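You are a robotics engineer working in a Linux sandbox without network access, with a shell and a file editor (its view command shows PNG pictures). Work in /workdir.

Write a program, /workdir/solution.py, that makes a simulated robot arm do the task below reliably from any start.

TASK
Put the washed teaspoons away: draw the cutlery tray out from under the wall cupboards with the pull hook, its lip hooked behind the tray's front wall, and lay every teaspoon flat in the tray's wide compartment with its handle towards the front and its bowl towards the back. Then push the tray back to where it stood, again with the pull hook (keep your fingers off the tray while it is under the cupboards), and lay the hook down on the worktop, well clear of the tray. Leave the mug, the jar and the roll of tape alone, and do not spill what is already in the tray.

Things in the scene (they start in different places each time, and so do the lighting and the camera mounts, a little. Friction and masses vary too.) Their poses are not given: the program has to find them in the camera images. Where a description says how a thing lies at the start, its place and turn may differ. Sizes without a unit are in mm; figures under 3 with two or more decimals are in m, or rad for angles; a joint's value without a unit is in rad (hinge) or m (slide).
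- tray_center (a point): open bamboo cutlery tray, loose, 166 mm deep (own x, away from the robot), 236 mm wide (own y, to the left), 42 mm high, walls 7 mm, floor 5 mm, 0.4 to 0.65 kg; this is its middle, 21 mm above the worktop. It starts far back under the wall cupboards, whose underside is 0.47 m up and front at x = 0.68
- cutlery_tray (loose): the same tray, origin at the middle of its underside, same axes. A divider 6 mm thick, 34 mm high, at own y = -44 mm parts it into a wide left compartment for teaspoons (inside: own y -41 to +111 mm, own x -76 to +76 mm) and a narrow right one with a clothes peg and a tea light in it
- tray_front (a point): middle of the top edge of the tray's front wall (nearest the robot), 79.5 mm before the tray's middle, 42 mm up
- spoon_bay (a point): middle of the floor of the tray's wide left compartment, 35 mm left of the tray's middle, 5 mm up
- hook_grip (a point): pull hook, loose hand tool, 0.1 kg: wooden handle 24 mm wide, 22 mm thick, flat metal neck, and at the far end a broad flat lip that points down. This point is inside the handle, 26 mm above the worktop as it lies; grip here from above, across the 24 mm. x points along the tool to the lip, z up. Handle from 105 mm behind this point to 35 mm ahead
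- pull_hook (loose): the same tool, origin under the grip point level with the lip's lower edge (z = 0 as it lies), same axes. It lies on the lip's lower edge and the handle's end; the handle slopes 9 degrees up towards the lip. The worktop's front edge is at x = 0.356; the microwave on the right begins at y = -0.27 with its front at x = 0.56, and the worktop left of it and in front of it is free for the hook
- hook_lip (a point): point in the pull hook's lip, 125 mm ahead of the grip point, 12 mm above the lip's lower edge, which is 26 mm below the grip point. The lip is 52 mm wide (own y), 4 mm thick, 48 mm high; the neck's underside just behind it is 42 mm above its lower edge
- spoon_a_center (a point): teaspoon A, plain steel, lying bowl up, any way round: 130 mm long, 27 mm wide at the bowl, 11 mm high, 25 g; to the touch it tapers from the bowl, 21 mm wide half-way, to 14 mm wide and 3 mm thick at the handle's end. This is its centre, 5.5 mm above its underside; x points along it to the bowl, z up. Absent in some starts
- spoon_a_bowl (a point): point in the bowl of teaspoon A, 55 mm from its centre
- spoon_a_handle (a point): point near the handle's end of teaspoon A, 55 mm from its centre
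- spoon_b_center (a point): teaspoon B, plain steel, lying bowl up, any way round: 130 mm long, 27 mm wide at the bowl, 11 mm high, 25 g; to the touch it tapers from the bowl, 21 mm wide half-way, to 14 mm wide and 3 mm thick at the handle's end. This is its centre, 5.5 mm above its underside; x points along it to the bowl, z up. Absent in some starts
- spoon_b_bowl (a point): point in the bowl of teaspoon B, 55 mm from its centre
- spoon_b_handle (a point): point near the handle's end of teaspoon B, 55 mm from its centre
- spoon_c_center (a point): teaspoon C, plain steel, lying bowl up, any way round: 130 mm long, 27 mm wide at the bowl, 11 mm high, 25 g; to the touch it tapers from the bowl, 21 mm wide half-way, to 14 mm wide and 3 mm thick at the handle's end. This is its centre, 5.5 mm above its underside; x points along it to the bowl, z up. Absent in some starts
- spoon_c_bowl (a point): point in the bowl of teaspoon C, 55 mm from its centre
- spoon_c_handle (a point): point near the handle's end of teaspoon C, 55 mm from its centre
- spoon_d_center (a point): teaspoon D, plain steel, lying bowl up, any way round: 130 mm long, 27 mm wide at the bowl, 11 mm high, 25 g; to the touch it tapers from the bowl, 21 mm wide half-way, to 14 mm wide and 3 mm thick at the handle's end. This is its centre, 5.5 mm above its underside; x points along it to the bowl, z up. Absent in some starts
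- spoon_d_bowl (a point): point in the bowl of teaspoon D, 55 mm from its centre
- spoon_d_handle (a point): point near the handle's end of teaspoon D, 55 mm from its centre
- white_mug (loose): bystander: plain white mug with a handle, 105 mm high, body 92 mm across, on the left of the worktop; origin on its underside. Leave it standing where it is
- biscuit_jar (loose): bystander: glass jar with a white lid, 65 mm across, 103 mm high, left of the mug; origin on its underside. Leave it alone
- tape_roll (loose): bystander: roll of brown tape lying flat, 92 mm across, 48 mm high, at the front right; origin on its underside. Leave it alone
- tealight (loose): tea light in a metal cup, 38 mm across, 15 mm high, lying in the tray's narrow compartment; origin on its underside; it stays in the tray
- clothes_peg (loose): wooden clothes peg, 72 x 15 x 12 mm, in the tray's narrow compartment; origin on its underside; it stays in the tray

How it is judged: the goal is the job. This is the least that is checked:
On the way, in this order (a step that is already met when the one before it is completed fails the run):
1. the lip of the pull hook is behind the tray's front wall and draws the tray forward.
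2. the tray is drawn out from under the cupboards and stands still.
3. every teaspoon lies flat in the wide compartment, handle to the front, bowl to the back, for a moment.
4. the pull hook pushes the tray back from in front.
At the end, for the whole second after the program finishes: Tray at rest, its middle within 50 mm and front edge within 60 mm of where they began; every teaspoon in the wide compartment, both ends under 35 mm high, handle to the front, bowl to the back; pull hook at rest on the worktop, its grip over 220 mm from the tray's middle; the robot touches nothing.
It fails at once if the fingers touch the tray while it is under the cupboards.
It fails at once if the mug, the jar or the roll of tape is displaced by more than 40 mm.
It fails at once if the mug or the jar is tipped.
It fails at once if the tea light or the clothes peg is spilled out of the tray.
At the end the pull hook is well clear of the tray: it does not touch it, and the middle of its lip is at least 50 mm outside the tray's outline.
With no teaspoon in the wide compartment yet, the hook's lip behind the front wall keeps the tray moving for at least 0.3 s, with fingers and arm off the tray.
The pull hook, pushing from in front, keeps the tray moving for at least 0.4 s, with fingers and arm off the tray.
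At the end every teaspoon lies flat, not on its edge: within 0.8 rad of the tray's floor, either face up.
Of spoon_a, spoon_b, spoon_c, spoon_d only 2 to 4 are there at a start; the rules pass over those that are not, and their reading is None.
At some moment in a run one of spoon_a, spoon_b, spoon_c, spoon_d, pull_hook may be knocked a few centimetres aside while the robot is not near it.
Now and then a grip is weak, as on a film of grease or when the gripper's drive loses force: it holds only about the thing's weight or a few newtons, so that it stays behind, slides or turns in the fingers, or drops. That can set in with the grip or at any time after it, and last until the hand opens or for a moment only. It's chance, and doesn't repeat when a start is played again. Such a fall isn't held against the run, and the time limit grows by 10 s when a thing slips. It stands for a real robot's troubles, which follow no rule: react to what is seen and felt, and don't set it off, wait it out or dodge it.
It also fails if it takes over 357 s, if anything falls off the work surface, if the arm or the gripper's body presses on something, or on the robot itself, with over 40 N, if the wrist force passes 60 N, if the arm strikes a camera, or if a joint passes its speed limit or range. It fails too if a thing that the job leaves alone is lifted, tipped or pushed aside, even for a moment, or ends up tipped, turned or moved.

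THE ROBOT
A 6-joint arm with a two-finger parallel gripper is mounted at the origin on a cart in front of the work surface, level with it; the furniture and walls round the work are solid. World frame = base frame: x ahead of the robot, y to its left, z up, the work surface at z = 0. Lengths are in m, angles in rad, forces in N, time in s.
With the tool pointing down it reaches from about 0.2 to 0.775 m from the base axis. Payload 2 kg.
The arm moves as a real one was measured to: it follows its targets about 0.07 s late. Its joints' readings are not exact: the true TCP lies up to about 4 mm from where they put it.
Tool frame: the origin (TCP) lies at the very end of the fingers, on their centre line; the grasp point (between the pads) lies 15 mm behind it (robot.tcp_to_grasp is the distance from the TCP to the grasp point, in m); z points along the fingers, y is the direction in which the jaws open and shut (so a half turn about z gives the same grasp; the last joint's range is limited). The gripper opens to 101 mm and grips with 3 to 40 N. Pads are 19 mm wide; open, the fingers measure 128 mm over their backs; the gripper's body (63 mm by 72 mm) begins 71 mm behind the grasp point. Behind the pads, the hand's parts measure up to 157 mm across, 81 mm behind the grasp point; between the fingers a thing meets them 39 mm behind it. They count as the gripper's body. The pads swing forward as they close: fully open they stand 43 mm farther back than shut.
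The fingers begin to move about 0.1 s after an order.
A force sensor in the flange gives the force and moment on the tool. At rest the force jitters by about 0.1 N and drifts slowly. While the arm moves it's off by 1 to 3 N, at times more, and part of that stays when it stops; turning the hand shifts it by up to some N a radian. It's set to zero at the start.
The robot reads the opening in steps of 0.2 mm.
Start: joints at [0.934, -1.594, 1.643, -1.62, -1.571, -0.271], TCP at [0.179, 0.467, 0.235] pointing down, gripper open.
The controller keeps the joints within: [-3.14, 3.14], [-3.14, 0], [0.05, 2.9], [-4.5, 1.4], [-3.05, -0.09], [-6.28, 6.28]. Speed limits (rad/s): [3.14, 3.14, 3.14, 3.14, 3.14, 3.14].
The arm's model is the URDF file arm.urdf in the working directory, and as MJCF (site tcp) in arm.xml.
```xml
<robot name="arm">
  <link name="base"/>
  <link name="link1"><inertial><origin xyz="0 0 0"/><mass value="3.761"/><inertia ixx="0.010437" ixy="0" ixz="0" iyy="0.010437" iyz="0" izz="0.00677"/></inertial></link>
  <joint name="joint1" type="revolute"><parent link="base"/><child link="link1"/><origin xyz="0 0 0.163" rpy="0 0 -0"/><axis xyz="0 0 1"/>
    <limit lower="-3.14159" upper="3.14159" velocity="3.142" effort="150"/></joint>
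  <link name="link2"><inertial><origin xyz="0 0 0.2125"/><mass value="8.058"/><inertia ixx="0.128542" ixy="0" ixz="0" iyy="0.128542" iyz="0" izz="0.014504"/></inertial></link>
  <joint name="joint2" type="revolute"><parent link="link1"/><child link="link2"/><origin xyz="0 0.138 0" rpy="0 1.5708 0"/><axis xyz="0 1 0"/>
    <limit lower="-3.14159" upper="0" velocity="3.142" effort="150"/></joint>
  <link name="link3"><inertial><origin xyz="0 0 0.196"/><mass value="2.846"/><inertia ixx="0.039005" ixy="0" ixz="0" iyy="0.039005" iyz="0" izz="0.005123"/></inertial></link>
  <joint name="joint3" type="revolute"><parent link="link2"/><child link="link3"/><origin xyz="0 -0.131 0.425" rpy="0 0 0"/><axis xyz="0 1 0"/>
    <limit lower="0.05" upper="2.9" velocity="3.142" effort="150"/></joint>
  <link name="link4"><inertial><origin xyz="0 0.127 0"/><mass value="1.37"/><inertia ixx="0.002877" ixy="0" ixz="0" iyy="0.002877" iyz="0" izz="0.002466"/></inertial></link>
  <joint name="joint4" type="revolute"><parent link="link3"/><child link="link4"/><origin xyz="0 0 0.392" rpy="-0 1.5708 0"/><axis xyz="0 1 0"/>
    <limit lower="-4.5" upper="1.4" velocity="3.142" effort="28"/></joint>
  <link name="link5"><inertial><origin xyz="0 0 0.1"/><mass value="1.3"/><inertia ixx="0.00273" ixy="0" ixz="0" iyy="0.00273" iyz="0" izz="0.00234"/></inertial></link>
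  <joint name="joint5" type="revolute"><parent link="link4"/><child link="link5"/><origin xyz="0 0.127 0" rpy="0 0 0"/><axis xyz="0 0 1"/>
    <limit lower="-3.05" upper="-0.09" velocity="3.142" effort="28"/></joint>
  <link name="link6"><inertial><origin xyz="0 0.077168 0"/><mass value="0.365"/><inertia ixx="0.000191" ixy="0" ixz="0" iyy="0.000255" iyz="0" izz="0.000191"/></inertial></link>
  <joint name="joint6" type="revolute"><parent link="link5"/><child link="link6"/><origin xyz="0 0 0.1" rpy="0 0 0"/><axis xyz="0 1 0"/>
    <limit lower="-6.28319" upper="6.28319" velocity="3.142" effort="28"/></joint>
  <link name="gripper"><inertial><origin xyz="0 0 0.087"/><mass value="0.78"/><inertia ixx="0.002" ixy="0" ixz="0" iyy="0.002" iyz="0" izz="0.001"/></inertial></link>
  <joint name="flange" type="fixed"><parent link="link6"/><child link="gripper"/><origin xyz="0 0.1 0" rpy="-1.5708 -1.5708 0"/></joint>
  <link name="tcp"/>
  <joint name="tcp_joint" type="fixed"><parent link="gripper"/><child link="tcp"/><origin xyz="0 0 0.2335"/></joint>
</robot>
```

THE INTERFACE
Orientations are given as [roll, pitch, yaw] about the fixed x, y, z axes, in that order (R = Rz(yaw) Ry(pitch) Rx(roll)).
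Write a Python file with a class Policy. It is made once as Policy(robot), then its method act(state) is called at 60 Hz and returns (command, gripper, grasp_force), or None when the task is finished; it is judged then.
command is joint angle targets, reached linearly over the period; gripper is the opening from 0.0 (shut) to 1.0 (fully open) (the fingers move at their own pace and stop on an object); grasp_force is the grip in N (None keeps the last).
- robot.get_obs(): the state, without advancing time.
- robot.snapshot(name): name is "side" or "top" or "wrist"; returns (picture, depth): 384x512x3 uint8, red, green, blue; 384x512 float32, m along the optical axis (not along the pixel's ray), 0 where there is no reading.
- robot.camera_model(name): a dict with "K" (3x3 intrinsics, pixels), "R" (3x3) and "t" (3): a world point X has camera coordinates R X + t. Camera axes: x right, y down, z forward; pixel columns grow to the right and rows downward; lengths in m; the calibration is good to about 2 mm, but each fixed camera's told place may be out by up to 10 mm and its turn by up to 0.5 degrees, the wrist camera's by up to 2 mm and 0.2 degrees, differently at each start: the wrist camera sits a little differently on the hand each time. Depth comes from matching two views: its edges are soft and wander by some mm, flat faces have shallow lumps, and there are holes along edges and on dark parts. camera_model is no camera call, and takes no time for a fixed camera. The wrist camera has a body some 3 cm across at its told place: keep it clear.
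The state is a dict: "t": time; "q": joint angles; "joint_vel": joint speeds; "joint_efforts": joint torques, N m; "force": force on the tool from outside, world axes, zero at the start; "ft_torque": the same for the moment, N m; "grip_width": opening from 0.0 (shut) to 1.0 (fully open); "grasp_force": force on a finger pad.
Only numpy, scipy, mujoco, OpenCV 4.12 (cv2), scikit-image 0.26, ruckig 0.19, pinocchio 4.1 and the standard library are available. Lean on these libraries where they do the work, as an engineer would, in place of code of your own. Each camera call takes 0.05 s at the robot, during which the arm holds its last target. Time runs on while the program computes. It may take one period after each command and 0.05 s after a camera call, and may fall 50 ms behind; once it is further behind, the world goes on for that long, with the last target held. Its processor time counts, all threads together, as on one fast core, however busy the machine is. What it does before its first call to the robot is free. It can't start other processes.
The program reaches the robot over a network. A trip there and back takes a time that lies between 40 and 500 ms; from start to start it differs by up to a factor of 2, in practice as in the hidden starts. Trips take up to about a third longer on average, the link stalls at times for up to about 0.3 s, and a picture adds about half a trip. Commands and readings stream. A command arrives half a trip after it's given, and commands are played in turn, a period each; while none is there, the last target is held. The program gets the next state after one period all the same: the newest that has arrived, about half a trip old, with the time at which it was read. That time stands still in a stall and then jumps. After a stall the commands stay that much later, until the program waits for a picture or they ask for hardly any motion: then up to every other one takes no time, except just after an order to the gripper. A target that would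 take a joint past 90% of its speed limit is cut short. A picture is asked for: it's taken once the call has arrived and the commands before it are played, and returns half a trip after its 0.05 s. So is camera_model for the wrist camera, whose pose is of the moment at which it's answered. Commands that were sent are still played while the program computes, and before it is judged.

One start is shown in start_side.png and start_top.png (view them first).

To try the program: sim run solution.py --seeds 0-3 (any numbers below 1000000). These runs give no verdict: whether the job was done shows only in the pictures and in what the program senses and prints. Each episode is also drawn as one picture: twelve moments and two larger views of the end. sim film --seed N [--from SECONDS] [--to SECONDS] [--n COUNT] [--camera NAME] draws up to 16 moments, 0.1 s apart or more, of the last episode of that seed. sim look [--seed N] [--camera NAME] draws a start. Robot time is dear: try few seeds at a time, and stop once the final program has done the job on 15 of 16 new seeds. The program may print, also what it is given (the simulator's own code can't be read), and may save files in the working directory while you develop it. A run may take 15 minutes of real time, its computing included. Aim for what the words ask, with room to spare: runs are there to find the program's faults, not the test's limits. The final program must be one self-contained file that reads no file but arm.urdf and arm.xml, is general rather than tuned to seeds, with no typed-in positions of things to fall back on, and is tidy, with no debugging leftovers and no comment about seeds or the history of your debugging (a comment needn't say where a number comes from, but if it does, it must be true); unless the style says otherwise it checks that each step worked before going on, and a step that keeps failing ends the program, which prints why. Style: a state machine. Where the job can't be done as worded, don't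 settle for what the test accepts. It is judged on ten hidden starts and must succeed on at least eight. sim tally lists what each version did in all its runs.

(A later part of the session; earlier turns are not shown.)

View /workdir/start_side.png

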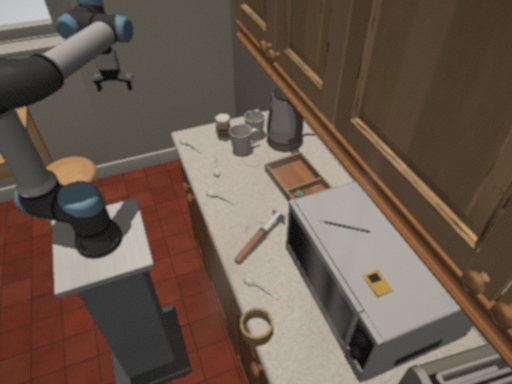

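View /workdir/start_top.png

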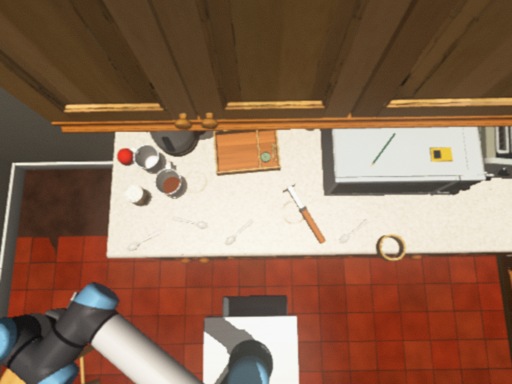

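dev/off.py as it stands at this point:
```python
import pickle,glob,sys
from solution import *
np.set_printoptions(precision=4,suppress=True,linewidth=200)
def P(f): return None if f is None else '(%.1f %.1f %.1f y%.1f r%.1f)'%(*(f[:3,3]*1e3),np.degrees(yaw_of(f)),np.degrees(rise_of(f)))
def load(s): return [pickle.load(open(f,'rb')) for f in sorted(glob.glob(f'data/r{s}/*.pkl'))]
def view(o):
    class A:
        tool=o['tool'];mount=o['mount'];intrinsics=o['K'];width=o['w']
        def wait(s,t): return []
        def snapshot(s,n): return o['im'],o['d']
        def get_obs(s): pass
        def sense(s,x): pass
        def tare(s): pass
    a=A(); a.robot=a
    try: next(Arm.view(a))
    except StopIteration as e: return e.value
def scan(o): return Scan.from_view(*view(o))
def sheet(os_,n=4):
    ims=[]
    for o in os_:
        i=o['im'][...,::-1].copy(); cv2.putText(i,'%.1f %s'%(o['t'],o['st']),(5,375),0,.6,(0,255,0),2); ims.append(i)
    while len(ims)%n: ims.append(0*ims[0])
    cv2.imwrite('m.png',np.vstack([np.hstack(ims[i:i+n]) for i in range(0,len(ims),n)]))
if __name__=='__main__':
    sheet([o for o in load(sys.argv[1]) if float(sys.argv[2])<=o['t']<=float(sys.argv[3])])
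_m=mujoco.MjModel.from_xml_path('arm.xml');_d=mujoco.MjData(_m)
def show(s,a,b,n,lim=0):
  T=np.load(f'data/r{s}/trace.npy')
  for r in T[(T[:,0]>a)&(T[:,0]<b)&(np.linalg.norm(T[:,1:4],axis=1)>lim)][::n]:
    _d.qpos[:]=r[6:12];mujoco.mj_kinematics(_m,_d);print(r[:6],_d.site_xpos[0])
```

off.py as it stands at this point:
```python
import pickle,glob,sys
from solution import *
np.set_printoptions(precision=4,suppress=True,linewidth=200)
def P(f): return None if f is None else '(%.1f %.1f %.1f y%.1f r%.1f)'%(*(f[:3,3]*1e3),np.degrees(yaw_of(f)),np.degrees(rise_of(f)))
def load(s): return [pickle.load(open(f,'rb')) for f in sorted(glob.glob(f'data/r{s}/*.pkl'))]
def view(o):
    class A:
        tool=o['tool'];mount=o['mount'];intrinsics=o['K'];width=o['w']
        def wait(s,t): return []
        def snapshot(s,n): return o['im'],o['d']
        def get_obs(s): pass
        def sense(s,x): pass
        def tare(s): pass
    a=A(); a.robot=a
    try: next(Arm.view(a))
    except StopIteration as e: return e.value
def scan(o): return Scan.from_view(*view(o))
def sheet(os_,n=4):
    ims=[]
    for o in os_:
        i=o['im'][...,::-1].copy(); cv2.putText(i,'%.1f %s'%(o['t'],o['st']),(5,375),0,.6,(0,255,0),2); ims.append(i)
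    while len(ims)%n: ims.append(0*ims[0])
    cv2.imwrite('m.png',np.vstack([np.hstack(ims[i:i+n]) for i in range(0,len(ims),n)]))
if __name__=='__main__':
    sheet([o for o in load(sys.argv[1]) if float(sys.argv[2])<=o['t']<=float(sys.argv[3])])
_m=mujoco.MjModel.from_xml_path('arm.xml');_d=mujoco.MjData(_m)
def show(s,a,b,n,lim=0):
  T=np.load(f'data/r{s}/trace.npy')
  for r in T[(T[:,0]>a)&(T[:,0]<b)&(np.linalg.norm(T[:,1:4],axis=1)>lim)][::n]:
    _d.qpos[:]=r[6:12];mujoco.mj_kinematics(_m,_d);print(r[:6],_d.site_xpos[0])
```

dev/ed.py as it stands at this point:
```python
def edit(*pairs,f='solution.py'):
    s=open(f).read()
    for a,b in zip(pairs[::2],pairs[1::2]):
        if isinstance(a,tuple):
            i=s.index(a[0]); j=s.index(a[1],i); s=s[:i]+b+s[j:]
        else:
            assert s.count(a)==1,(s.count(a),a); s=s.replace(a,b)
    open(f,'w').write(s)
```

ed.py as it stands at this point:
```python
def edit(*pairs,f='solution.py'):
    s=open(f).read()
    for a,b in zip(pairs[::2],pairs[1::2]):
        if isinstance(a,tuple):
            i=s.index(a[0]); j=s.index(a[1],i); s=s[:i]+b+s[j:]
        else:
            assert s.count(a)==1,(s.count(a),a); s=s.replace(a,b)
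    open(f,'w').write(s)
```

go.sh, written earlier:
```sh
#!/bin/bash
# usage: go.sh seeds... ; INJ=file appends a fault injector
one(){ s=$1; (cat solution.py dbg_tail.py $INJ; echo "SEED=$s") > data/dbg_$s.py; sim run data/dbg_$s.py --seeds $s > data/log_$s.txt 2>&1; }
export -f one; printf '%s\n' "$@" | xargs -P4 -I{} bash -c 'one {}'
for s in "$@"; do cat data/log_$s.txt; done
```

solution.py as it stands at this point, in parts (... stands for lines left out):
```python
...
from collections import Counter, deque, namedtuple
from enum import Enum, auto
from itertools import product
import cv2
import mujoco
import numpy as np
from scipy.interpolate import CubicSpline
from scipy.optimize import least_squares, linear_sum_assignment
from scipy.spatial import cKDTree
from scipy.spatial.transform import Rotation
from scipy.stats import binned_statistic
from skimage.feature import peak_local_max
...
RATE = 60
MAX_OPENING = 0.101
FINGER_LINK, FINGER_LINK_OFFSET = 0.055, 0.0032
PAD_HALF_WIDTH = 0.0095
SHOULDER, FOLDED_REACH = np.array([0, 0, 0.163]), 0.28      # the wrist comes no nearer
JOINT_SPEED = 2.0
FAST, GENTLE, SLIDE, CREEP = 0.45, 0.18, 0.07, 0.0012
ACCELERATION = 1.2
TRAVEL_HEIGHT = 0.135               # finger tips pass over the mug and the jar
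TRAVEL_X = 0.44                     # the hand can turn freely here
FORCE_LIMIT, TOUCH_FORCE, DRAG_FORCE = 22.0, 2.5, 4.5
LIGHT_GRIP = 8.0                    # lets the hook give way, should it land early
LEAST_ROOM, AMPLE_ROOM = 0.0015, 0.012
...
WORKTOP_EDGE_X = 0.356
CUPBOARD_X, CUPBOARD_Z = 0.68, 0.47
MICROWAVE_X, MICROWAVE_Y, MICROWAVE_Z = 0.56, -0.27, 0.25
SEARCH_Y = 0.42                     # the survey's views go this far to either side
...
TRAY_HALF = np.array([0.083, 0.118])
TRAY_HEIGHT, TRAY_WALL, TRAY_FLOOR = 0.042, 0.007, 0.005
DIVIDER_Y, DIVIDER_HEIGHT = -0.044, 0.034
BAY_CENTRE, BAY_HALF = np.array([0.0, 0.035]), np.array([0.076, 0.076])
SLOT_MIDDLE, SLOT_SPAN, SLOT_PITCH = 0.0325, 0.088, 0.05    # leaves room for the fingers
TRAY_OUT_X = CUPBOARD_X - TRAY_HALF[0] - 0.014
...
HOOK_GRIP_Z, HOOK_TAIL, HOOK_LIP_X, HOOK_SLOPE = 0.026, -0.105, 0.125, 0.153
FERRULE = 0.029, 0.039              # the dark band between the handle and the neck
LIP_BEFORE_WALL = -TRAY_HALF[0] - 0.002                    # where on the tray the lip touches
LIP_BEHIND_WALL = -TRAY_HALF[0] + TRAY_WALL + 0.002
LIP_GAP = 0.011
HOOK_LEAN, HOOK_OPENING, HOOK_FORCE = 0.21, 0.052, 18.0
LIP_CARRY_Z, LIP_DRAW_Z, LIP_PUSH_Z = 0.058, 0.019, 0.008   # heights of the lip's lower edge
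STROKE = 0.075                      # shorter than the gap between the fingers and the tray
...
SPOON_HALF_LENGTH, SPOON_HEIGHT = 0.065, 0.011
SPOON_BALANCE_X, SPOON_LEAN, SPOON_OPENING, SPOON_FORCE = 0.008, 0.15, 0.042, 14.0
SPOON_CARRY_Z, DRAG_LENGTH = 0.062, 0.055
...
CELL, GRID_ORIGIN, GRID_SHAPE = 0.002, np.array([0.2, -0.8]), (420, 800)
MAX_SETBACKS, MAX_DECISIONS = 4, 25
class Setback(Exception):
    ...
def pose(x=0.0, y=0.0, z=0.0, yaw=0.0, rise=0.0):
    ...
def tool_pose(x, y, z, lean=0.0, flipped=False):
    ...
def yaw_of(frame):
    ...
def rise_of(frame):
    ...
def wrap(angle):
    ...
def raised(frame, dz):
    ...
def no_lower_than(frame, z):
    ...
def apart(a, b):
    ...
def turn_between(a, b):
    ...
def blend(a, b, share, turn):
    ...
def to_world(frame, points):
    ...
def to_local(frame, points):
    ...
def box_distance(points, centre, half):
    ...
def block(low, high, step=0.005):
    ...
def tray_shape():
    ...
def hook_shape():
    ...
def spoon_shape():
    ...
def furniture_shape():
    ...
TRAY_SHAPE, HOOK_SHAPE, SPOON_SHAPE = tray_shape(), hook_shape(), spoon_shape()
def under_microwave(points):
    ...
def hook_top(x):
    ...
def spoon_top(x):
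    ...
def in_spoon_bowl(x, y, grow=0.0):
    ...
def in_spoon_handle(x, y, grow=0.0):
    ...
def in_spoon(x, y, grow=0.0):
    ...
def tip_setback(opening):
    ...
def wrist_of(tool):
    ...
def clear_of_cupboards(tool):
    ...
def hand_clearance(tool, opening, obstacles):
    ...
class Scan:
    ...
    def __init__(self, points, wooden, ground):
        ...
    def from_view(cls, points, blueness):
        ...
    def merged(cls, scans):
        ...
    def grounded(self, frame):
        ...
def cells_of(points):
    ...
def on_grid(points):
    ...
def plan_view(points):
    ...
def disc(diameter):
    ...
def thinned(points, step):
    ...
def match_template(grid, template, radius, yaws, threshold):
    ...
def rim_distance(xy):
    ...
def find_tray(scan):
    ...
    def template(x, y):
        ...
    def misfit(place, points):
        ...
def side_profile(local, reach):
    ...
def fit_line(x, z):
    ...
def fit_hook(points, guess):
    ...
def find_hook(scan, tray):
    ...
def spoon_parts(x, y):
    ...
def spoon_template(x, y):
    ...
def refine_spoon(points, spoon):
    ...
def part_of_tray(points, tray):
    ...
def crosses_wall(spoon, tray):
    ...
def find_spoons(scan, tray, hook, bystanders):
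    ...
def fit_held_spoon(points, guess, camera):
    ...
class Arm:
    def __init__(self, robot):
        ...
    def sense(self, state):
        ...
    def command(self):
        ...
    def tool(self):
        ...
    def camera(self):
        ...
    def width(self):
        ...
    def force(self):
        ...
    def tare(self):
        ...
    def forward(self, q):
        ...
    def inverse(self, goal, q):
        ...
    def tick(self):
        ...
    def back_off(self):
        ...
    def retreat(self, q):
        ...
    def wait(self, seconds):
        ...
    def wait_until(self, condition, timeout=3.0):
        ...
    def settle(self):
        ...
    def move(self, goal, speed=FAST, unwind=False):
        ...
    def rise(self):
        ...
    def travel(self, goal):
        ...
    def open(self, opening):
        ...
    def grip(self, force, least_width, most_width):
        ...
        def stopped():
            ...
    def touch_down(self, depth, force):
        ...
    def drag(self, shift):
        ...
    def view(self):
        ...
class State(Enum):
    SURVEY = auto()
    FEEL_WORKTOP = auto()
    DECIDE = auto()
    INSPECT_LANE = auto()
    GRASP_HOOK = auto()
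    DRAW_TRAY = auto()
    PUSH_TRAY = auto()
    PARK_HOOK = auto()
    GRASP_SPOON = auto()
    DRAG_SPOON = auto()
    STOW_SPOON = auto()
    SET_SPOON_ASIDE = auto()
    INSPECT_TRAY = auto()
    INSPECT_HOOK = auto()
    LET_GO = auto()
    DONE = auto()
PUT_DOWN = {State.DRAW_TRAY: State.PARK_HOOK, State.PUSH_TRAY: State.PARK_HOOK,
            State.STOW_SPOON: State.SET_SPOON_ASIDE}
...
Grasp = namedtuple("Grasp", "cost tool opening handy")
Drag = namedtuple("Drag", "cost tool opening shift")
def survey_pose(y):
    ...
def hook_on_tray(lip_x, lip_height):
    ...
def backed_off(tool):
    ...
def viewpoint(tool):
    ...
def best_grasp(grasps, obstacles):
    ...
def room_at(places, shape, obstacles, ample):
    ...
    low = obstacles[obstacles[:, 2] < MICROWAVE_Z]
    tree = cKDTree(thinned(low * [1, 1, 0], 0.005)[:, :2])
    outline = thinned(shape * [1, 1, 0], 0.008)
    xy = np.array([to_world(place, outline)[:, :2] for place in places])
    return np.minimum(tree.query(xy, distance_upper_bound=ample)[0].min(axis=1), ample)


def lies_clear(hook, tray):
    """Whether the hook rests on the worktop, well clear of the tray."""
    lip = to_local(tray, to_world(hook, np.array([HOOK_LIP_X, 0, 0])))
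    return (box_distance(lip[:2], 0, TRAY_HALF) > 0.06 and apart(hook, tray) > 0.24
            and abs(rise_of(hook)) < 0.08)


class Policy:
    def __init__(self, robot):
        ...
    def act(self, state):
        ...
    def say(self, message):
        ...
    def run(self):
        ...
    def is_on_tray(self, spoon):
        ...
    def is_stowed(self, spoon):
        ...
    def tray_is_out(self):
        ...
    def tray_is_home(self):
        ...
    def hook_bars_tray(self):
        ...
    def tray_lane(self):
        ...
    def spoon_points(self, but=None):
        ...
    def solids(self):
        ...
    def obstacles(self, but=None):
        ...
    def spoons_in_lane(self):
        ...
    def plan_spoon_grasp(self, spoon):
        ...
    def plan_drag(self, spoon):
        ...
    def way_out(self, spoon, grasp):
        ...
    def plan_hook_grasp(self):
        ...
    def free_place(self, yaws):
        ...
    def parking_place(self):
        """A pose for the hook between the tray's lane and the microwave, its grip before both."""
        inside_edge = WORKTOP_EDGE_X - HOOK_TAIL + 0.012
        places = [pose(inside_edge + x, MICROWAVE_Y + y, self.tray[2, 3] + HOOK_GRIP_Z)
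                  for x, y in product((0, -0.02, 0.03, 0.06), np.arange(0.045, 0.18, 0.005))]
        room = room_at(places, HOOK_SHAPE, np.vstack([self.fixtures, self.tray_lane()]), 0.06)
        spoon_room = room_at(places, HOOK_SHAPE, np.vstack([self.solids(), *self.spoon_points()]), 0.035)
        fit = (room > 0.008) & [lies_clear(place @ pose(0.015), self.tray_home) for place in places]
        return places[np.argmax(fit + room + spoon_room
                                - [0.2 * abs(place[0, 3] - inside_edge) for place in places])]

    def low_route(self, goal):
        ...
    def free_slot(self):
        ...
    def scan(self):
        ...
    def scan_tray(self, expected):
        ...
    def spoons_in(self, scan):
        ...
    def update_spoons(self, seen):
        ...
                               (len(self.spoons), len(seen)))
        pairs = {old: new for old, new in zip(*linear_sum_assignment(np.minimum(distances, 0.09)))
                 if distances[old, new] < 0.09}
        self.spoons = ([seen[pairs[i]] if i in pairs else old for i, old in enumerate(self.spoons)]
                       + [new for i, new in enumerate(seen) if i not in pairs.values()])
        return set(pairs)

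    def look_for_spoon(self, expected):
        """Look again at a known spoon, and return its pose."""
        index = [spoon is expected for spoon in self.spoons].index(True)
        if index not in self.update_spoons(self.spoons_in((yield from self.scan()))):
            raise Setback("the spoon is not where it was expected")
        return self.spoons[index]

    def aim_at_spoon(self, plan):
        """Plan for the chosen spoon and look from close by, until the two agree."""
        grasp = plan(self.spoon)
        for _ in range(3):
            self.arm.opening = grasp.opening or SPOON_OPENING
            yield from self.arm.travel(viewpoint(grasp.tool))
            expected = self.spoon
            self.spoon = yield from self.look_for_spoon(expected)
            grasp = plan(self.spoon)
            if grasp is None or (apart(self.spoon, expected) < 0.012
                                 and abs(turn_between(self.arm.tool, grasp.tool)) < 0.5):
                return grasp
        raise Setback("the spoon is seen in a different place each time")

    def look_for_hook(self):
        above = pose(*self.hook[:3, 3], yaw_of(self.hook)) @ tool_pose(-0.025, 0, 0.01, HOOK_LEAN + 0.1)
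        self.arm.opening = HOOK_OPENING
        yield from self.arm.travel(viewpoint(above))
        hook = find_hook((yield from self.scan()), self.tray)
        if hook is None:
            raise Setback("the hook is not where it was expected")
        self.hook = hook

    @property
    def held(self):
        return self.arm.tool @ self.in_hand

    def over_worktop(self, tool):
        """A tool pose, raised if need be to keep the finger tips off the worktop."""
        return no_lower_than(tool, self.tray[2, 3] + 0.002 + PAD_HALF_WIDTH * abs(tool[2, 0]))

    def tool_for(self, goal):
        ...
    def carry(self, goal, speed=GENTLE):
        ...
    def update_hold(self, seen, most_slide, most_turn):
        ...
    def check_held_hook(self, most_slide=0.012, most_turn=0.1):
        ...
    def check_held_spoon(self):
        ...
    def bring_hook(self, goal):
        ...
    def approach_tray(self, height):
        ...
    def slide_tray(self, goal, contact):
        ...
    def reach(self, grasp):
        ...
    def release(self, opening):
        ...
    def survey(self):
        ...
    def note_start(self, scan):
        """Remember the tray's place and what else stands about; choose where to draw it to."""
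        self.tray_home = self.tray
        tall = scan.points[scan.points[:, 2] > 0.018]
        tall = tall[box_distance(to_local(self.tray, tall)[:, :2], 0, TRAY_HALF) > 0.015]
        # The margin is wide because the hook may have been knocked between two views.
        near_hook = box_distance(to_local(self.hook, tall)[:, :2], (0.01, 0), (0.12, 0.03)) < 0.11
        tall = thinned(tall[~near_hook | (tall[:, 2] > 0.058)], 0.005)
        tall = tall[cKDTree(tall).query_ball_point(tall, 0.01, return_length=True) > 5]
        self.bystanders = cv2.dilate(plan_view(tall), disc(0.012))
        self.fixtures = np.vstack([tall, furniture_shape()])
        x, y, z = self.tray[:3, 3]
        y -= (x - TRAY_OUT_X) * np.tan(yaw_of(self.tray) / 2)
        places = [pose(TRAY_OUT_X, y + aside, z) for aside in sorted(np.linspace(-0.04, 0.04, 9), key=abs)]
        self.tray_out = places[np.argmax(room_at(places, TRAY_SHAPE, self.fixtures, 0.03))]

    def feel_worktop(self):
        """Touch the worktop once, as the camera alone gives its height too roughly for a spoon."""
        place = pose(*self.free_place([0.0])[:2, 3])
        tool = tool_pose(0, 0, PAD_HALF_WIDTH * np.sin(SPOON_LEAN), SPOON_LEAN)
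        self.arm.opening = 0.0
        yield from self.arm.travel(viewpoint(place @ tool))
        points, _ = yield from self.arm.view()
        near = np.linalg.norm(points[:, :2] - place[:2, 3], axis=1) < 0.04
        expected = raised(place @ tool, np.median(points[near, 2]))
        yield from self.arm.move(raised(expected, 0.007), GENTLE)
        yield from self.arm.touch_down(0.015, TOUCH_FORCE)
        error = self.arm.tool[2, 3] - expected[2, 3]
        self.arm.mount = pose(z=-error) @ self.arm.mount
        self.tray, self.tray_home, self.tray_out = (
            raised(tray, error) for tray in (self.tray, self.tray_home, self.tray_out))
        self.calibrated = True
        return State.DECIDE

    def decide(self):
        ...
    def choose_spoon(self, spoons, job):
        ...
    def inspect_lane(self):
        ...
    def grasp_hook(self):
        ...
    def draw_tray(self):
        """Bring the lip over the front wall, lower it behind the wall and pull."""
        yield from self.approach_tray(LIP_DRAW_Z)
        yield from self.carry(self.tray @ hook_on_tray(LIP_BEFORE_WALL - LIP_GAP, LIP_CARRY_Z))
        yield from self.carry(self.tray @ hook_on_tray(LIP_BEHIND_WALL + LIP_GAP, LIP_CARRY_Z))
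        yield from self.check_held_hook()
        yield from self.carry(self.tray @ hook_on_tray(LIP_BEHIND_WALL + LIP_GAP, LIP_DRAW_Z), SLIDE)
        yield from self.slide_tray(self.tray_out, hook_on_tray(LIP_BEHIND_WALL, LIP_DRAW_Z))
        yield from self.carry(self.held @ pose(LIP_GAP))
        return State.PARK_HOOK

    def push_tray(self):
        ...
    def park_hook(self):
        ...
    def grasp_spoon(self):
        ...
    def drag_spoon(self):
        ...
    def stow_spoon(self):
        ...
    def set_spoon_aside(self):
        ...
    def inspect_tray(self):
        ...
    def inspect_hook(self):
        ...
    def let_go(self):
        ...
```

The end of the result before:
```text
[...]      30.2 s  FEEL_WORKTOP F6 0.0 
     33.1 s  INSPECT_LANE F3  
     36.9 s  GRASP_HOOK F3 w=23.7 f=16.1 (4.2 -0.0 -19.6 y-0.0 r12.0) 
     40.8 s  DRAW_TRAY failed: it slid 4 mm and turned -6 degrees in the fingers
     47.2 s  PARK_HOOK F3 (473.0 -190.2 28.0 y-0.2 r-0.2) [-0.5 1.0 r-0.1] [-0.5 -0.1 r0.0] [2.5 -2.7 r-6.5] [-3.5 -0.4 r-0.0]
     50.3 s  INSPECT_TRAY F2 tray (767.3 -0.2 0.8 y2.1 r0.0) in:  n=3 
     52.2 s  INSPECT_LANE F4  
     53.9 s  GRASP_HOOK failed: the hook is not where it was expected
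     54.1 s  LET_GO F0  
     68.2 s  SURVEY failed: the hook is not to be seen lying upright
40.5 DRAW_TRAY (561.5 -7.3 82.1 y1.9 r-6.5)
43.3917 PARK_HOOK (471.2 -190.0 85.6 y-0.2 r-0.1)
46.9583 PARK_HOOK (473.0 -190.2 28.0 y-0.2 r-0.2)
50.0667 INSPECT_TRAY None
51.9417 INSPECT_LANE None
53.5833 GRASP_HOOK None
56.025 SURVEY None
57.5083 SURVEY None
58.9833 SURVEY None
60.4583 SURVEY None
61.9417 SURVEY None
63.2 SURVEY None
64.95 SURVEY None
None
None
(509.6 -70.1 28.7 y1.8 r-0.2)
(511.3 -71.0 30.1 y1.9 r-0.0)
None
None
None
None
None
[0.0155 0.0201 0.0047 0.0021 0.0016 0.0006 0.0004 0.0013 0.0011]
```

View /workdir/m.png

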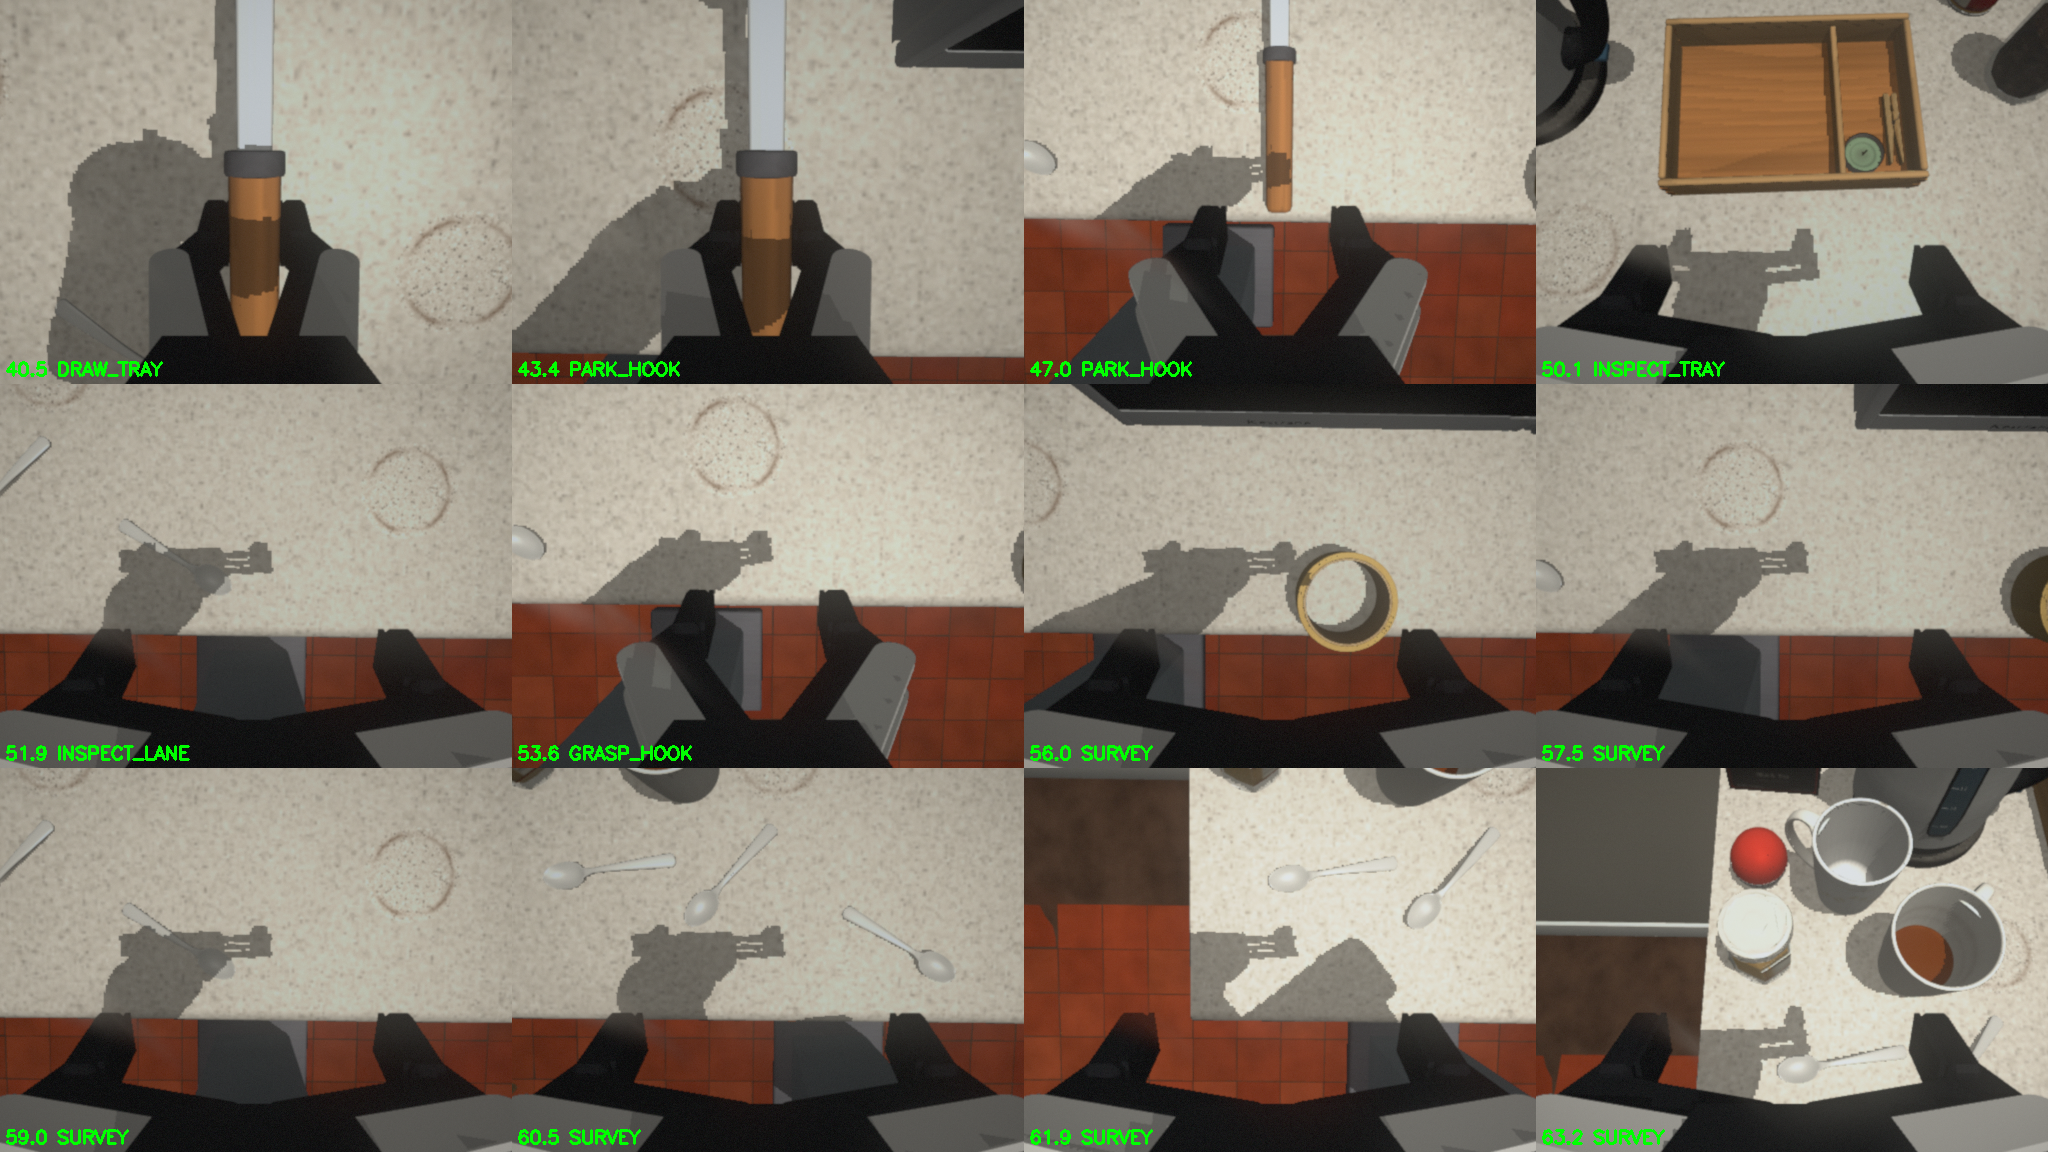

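```bash
cd /workdir; a=$(sim film --seed 3003 --from 47.4 --to 49.6 --n 12 --camera top | awk '{print $2}'); b=$(sim film --seed 3004 --from 0 --to 70 --n 2 --camera top | awk '{print $2}'); python - <<E
from off import *
o=[o for o in load(3004) if o['st']=='STOW_SPOON'][0]; h=[o for o in load(3004) if o['st']=='GRASP_HOOK'][0]['tray']
I=np.zeros((700,1200,3),np.uint8); F=o['fx']; F=F[F[:,2]<.3]; F=np.vstack([F,to_world(o['tray'],TRAY_SHAPE),to_world(h,TRAY_SHAPE)]); F=F[np.argsort(-F[:,2])]
C=cv2.applyColorMap(np.clip(F[:,2]/.12*255,0,255).astype(np.uint8),2)[:,0]
for p,c in zip(F,C): cv2.circle(I,(int((.45-p[1])*1500),int((.92-p[0])*1500)),2,c.tolist(),-1)
cv2.imwrite('m.png',cv2.resize(np.vstack([cv2.imread('$a'),cv2.imread('$b'),I]),None,fx=1.3,fy=1.3,interpolation=2))
E
```

View /workdir/m.png

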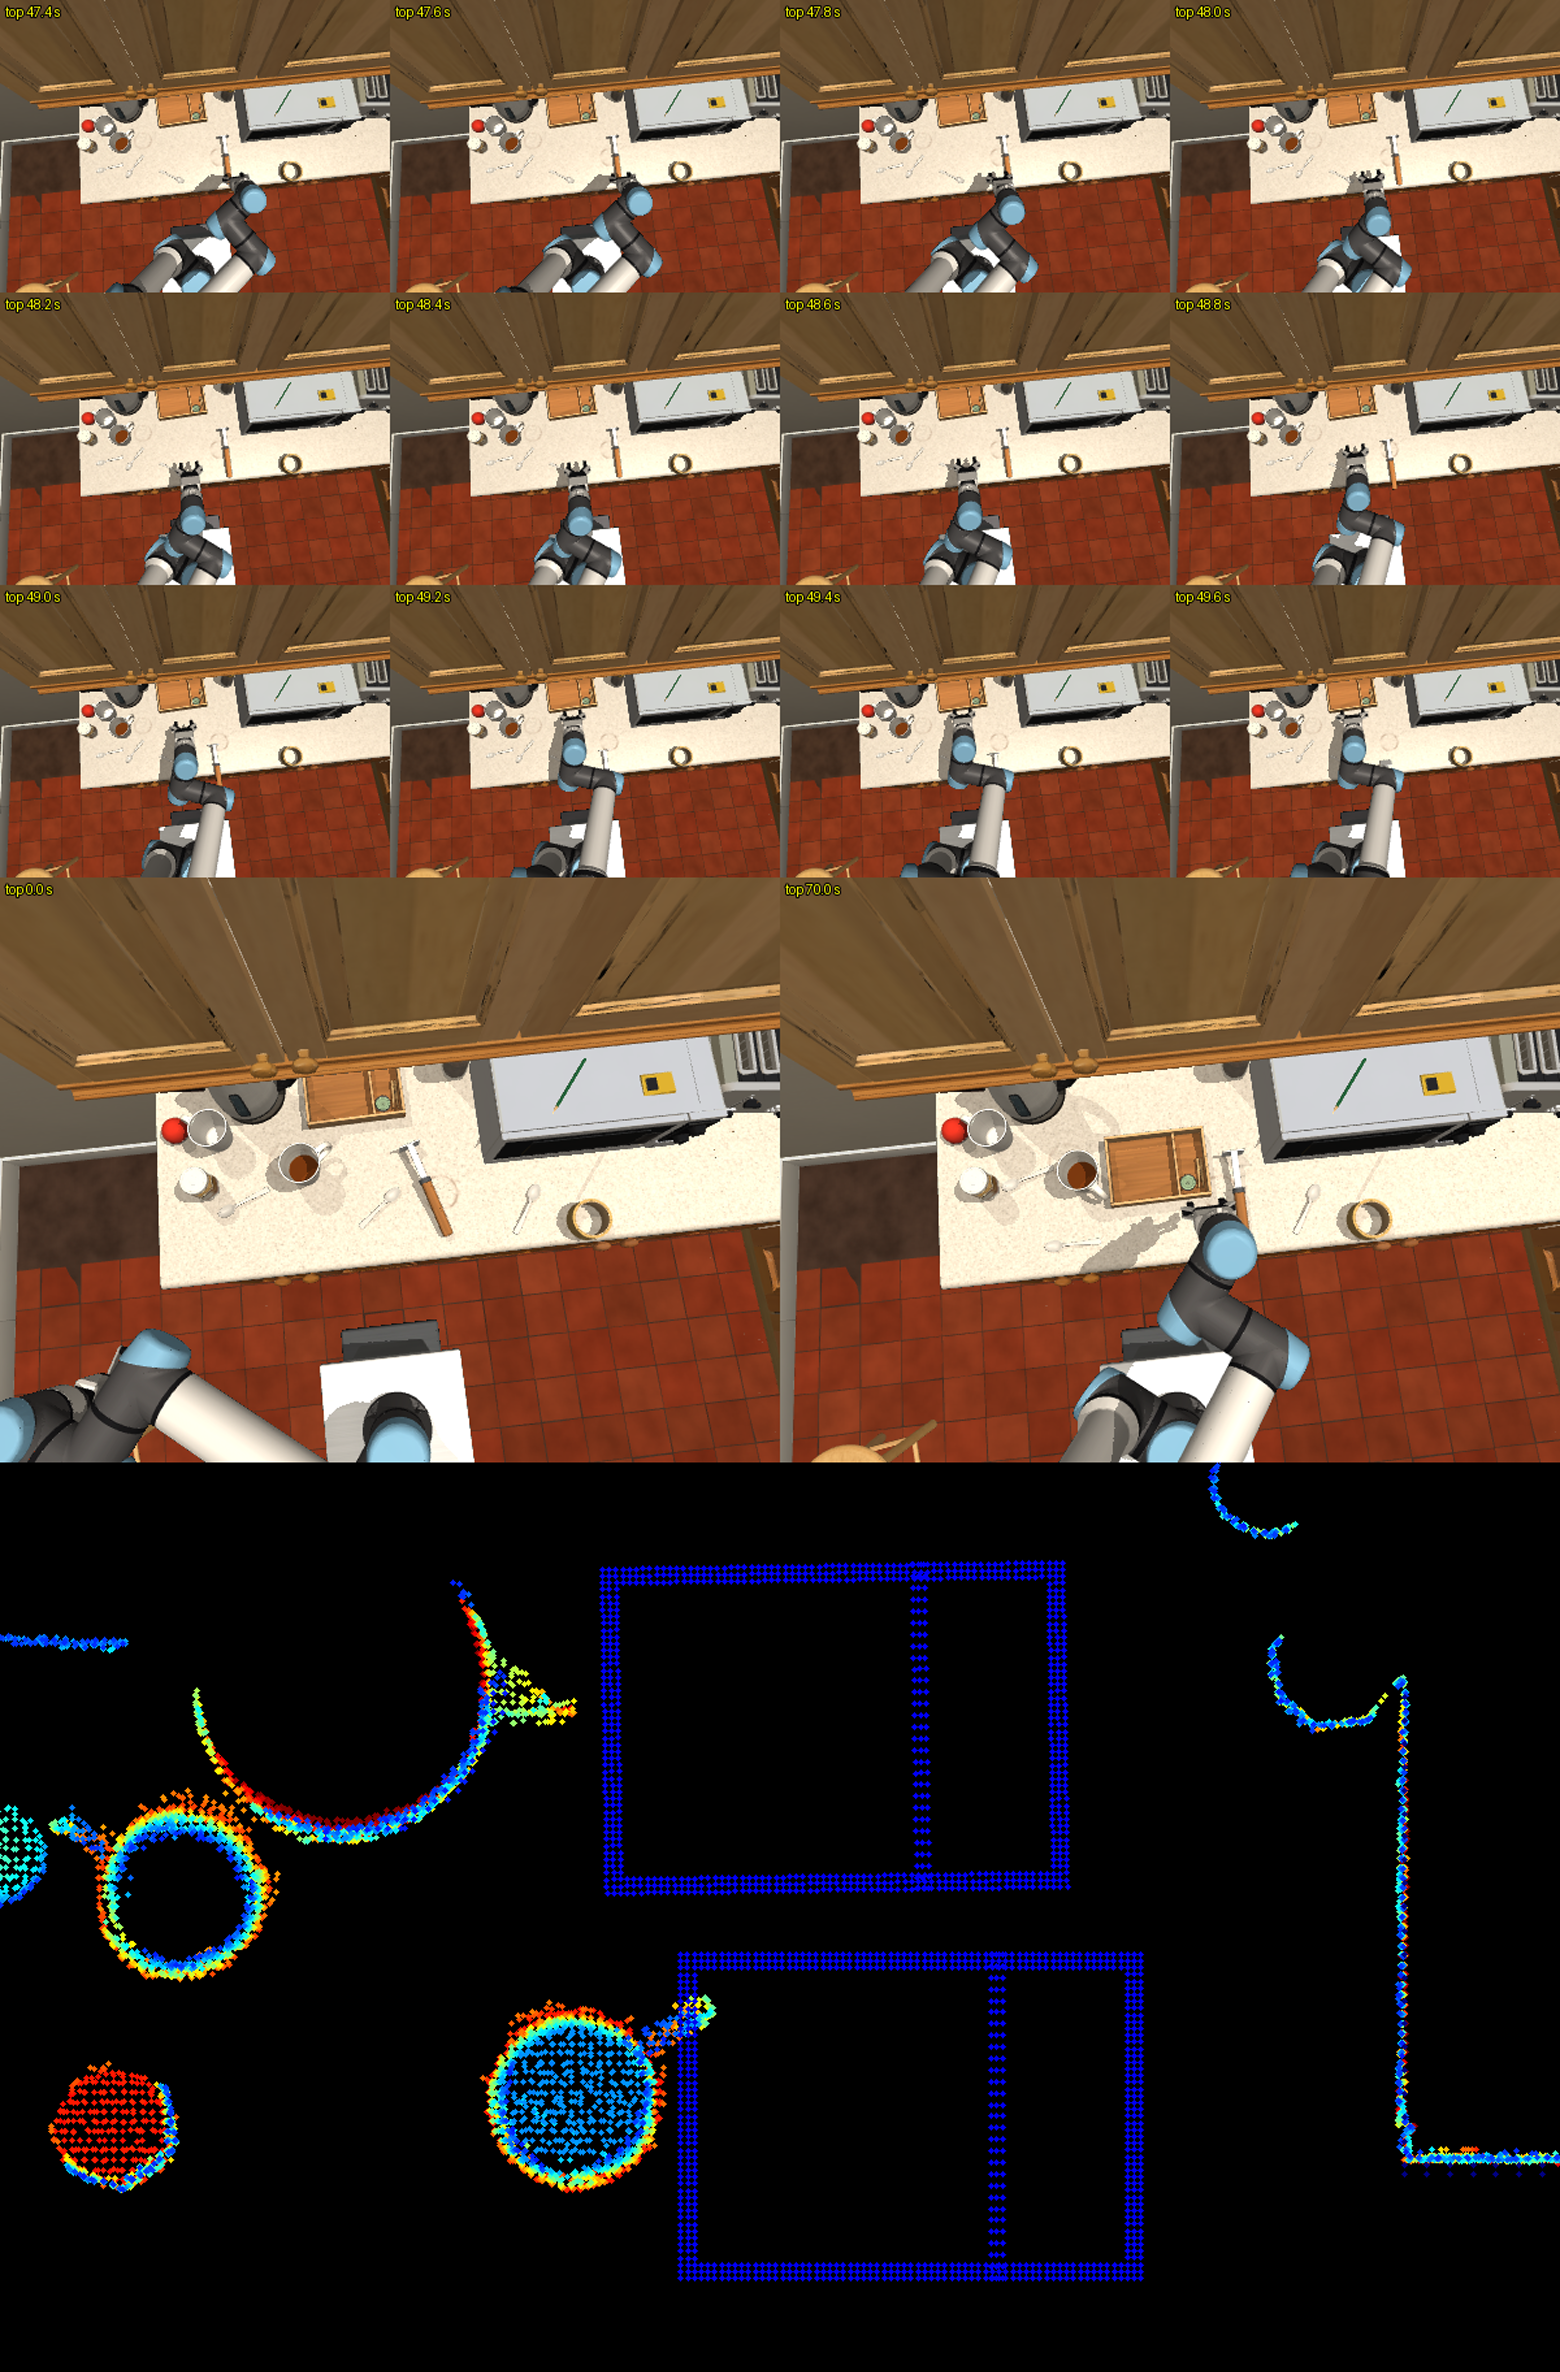

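```bash
cd /workdir; python - <<'E'
from ed import edit
edit(
("        self.bystanders = cv2.dilate(plan_view(tall)","    def feel_worktop"),'''        self.tray_out = drawn_place(self.tray, tall[tall[:, 2] < 0.07])
        self.bystanders = cv2.dilate(plan_view(tall), disc(0.012))
        self.fixtures = np.vstack([tall, furniture_shape()])

''',
"def lies_clear(",'''def drawn_place(tray, obstacles):
    """Where to draw the tray to: straight out, or as little aslant as passes the obstacles."""
    def room(place):
        way = (blend(tray, place, share, turn_between(tray, place)) for share in np.linspace(0.2, 1, 12))
        least = min(box_distance(to_local(step, obstacles)[:, :2], 0, TRAY_HALF).min() for step in way)
        return min(least, 0.02)

    x, y, z = tray[:3, 3]
    y -= (x - TRAY_OUT_X) * np.tan(yaw_of(tray) / 2)
    best = max((pose(TRAY_OUT_X, y + slant * (x - TRAY_OUT_X), z) for slant in np.linspace(-0.3, 0.3, 13)),
               key=lambda place: room(place) - 0.1 * abs(place[1, 3] - y))
    if room(best) < -0.002:
        raise Setback("something that is to be left alone stands in the tray's way")
    return best


def lies_clear(''',
"HOOK_TAIL + 0.012","HOOK_TAIL + 0.04","(0, -0.02, 0.03, 0.06)","(0, -0.025, -0.045, 0.035)",
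'''the tray's lane and the microwave, its grip before both.''','''the tray's lane and the microwave, back from the edge.''',
"""LIP_BEFORE_WALL - LIP_GAP, LIP_CARRY_Z))
""","""LIP_BEFORE_WALL - LIP_GAP, LIP_CARRY_Z))
        yield from self.check_held_hook()
""",
("    def look_for_spoon","    def look_for_hook"),'''    def look_for_spoon(self, expected):
        """Look again at a known spoon, and return its pose.

        If it is not seen from here, the open hand is taken to a wider view and back.
        """
        index = [spoon is expected for spoon in self.spoons].index(True)
        if index not in self.update_spoons(self.spoons_in((yield from self.scan()))):
            here, opening = self.arm.tool, self.arm.opening
            x, y = expected[:2, 3]
            ahead = np.clip(x - 0.48, 0, 0.12) if y > MICROWAVE_Y + 0.12 else 0.0
            yield from self.arm.travel(pose(ahead) @ survey_pose(y))
            yield from self.arm.open(MAX_OPENING)
            if index not in self.update_spoons(self.spoons_in((yield from self.scan()))):
                raise Setback("the spoon is not where it was expected")
            yield from self.arm.open(opening)
            yield from self.arm.travel(here)
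        return self.spoons[index]

    def aim_at_spoon(self, plan):
        """Plan for the chosen spoon and look from close by, until the two agree."""
        grasp = plan(self.spoon)
        for _ in range(3):
            self.arm.opening = grasp.opening or SPOON_OPENING
            yield from self.arm.travel(viewpoint(grasp.tool))
            expected = self.spoon
            self.spoon = yield from self.look_for_spoon(expected)
            grasp = plan(self.spoon)
            if grasp is None or (apart(self.spoon, expected) < 0.012
                                 and abs(turn_between(self.arm.tool, grasp.tool)) < 0.5):
                return grasp
        raise Setback("the spoon is seen in a different place each time")

''')
from off import *
for s in (3002,3003,3004):
  o=[o for o in load(s) if o['st']=='GRASP_HOOK'][0]
  try: print(P(o['tray']),P(drawn_place(o['tray'],o['fx'][o['fx'][:,2]<.07])))
  except Setback as e: print(s,e)
E
python -m pyflakes solution.py
cat > inj.py <<'E'

if 1:
    _dp=drawn_place
    def drawn_place(t,o): return _dp(t,o[o[:,1]<-.2]) @ pose(y=-.04) if SEED==3004 else _dp(t,o)
E
INJ=inj.py ./go.sh 3003 3004 14 3 | cut -c1-220 | grep -E "seed|SURVEY|failed|finished|giving|GRASP_HOOK"
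```

```text
(757.0 24.7 1.6 y-1.7 r0.0) (583.0 27.3 1.6 y0.0 r0.0)
(748.9 -0.7 0.8 y2.0 r0.0) (583.0 -3.6 0.8 y0.0 r0.0)
3004 something that is to be left alone stands in the tray's way
seed 3003: ran (149.07 s, 5.07 s of it while the program computed)
     17.7 s  SURVEY F4 tray (749.0 -0.7 0.9 y2.0 r0.0) hook (496.2 -102.8 28.0 y-6.1 r-0.1) spoons (436.6 75.0 0.6 y-120.6 r0.0) (508.7 368.6 1.2 y98.7 r0.0) (503.5 247.3 0.9 y139.6 r0.0) 
     37.1 s  GRASP_HOOK F4 w=23.7 f=16.0 (4.2 -0.0 -19.6 y-0.0 r12.0) 
    122.4 s  SURVEY F4 tray (583.0 -3.2 0.9 y0.2 r0.0) hook (421.1 -145.6 24.2 y-0.8 r1.4) spoons (583.1 30.0 5.8 y1.4 r-0.1) (582.4 -14.2 5.6 y0.9 r-0.0) (583.1 74.4 6.0 y1.7 r-0.0) 
    127.1 s  GRASP_HOOK F3 w=23.7 f=16.0 (4.2 -0.0 -19.5 y0.0 r12.0) 
    147.7 s  finished: 3 of 3 spoons seen in the tray, which is 3 mm from where it stood
seed 3003 drawn, picture: /workdir/pics/film_96_3003.png
seed 3004: ran (184.02 s, 6.6 s of it while the program computed)
     18.0 s  SURVEY F4 tray (783.5 22.0 3.1 y0.9 r0.0) hook (505.2 -133.9 29.1 y16.6 r-0.2) spoons (449.9 -357.7 1.6 y-32.5 r0.0) (536.8 307.4 3.2 y112.3 r0.0) (488.9 -11.7 1.9 y-50.0 r0.0) 
     50.1 s  GRASP_HOOK F3 w=23.7 f=16.5 (4.2 -0.0 -19.6 y0.0 r12.0) 
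    152.7 s  SURVEY F4 tray (583.8 -17.5 1.6 y0.1 r0.0) hook (501.4 -199.5 28.1 y0.1 r-0.2) spoons (584.4 15.1 6.5 y1.0 r-0.1) (583.9 -28.9 6.3 y0.8 r-0.1) (584.6 58.9 6.7 y1.3 r-0.1) 
    157.4 s  GRASP_HOOK F3 w=23.7 f=16.6 (4.2 0.0 -19.6 y-0.0 r12.0) 
    182.6 s  finished: 3 of 3 spoons seen in the tray, which is 2 mm from where it stood
seed 3004 drawn, picture: /workdir/pics/film_95_3004.png
seed 14: ran (145.55 s, 4.42 s of it while the program computed)
     18.6 s  SURVEY F3 tray (784.5 11.2 1.9 y4.5 r0.0) hook (521.0 -175.2 27.9 y13.8 r-0.1) spoons (431.1 367.6 1.9 y67.3 r0.0) (514.7 266.7 1.1 y-172.0 r0.0) 
     39.0 s  GRASP_HOOK F3 w=23.7 f=16.5 (4.2 -0.0 -19.6 y-0.0 r12.0) 
    114.4 s  SURVEY F3 tray (585.3 -24.6 1.1 y0.0 r0.0) hook (465.1 -171.9 27.5 y1.6 r-0.2) spoons (584.7 -16.9 5.9 y0.5 r0.1) (585.9 33.1 6.2 y1.1 r0.0) 
    119.1 s  GRASP_HOOK F3 w=23.7 f=16.1 (4.2 -0.0 -19.6 y0.0 r12.0) 
    144.1 s  finished: 2 of 2 spoons seen in the tray, which is 1 mm from where it stood
seed 14 drawn, picture: /workdir/pics/film_93_14.png
seed 3: ran (168.31 s, 4.96 s of it while the program computed)
     18.9 s  SURVEY F5 tray (739.0 -6.7 3.6 y0.8 r0.0) hook (508.9 -143.1 29.9 y35.5 r-0.1) spoons (462.6 421.9 4.2 y34.4 r0.0) (487.2 -348.6 2.8 y-37.2 r0.0) (490.9 257.8 3.3 y-38.5 r0.0) 
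     40.4 s  GRASP_HOOK F4 w=23.7 f=16.3 (4.2 0.0 -19.6 y-0.0 r12.0) 
    138.8 s  SURVEY F4 tray (582.6 -7.1 1.6 y0.1 r0.0) hook (498.6 -194.0 28.0 y0.4 r-0.2) spoons (581.7 -18.0 6.3 y1.1 r0.1) (582.9 25.6 6.5 y2.1 r-0.1) (583.1 70.1 6.7 y1.1 r0.1) 
    143.7 s  GRASP_HOOK F3 w=23.7 f=16.2 (4.2 -0.0 -19.6 y0.0 r12.0) 
    166.8 s  finished: 3 of 3 spoons seen in the tray, which is 1 mm from where it stood
seed 3 drawn, picture: /workdir/pics/film_94_3.png
```

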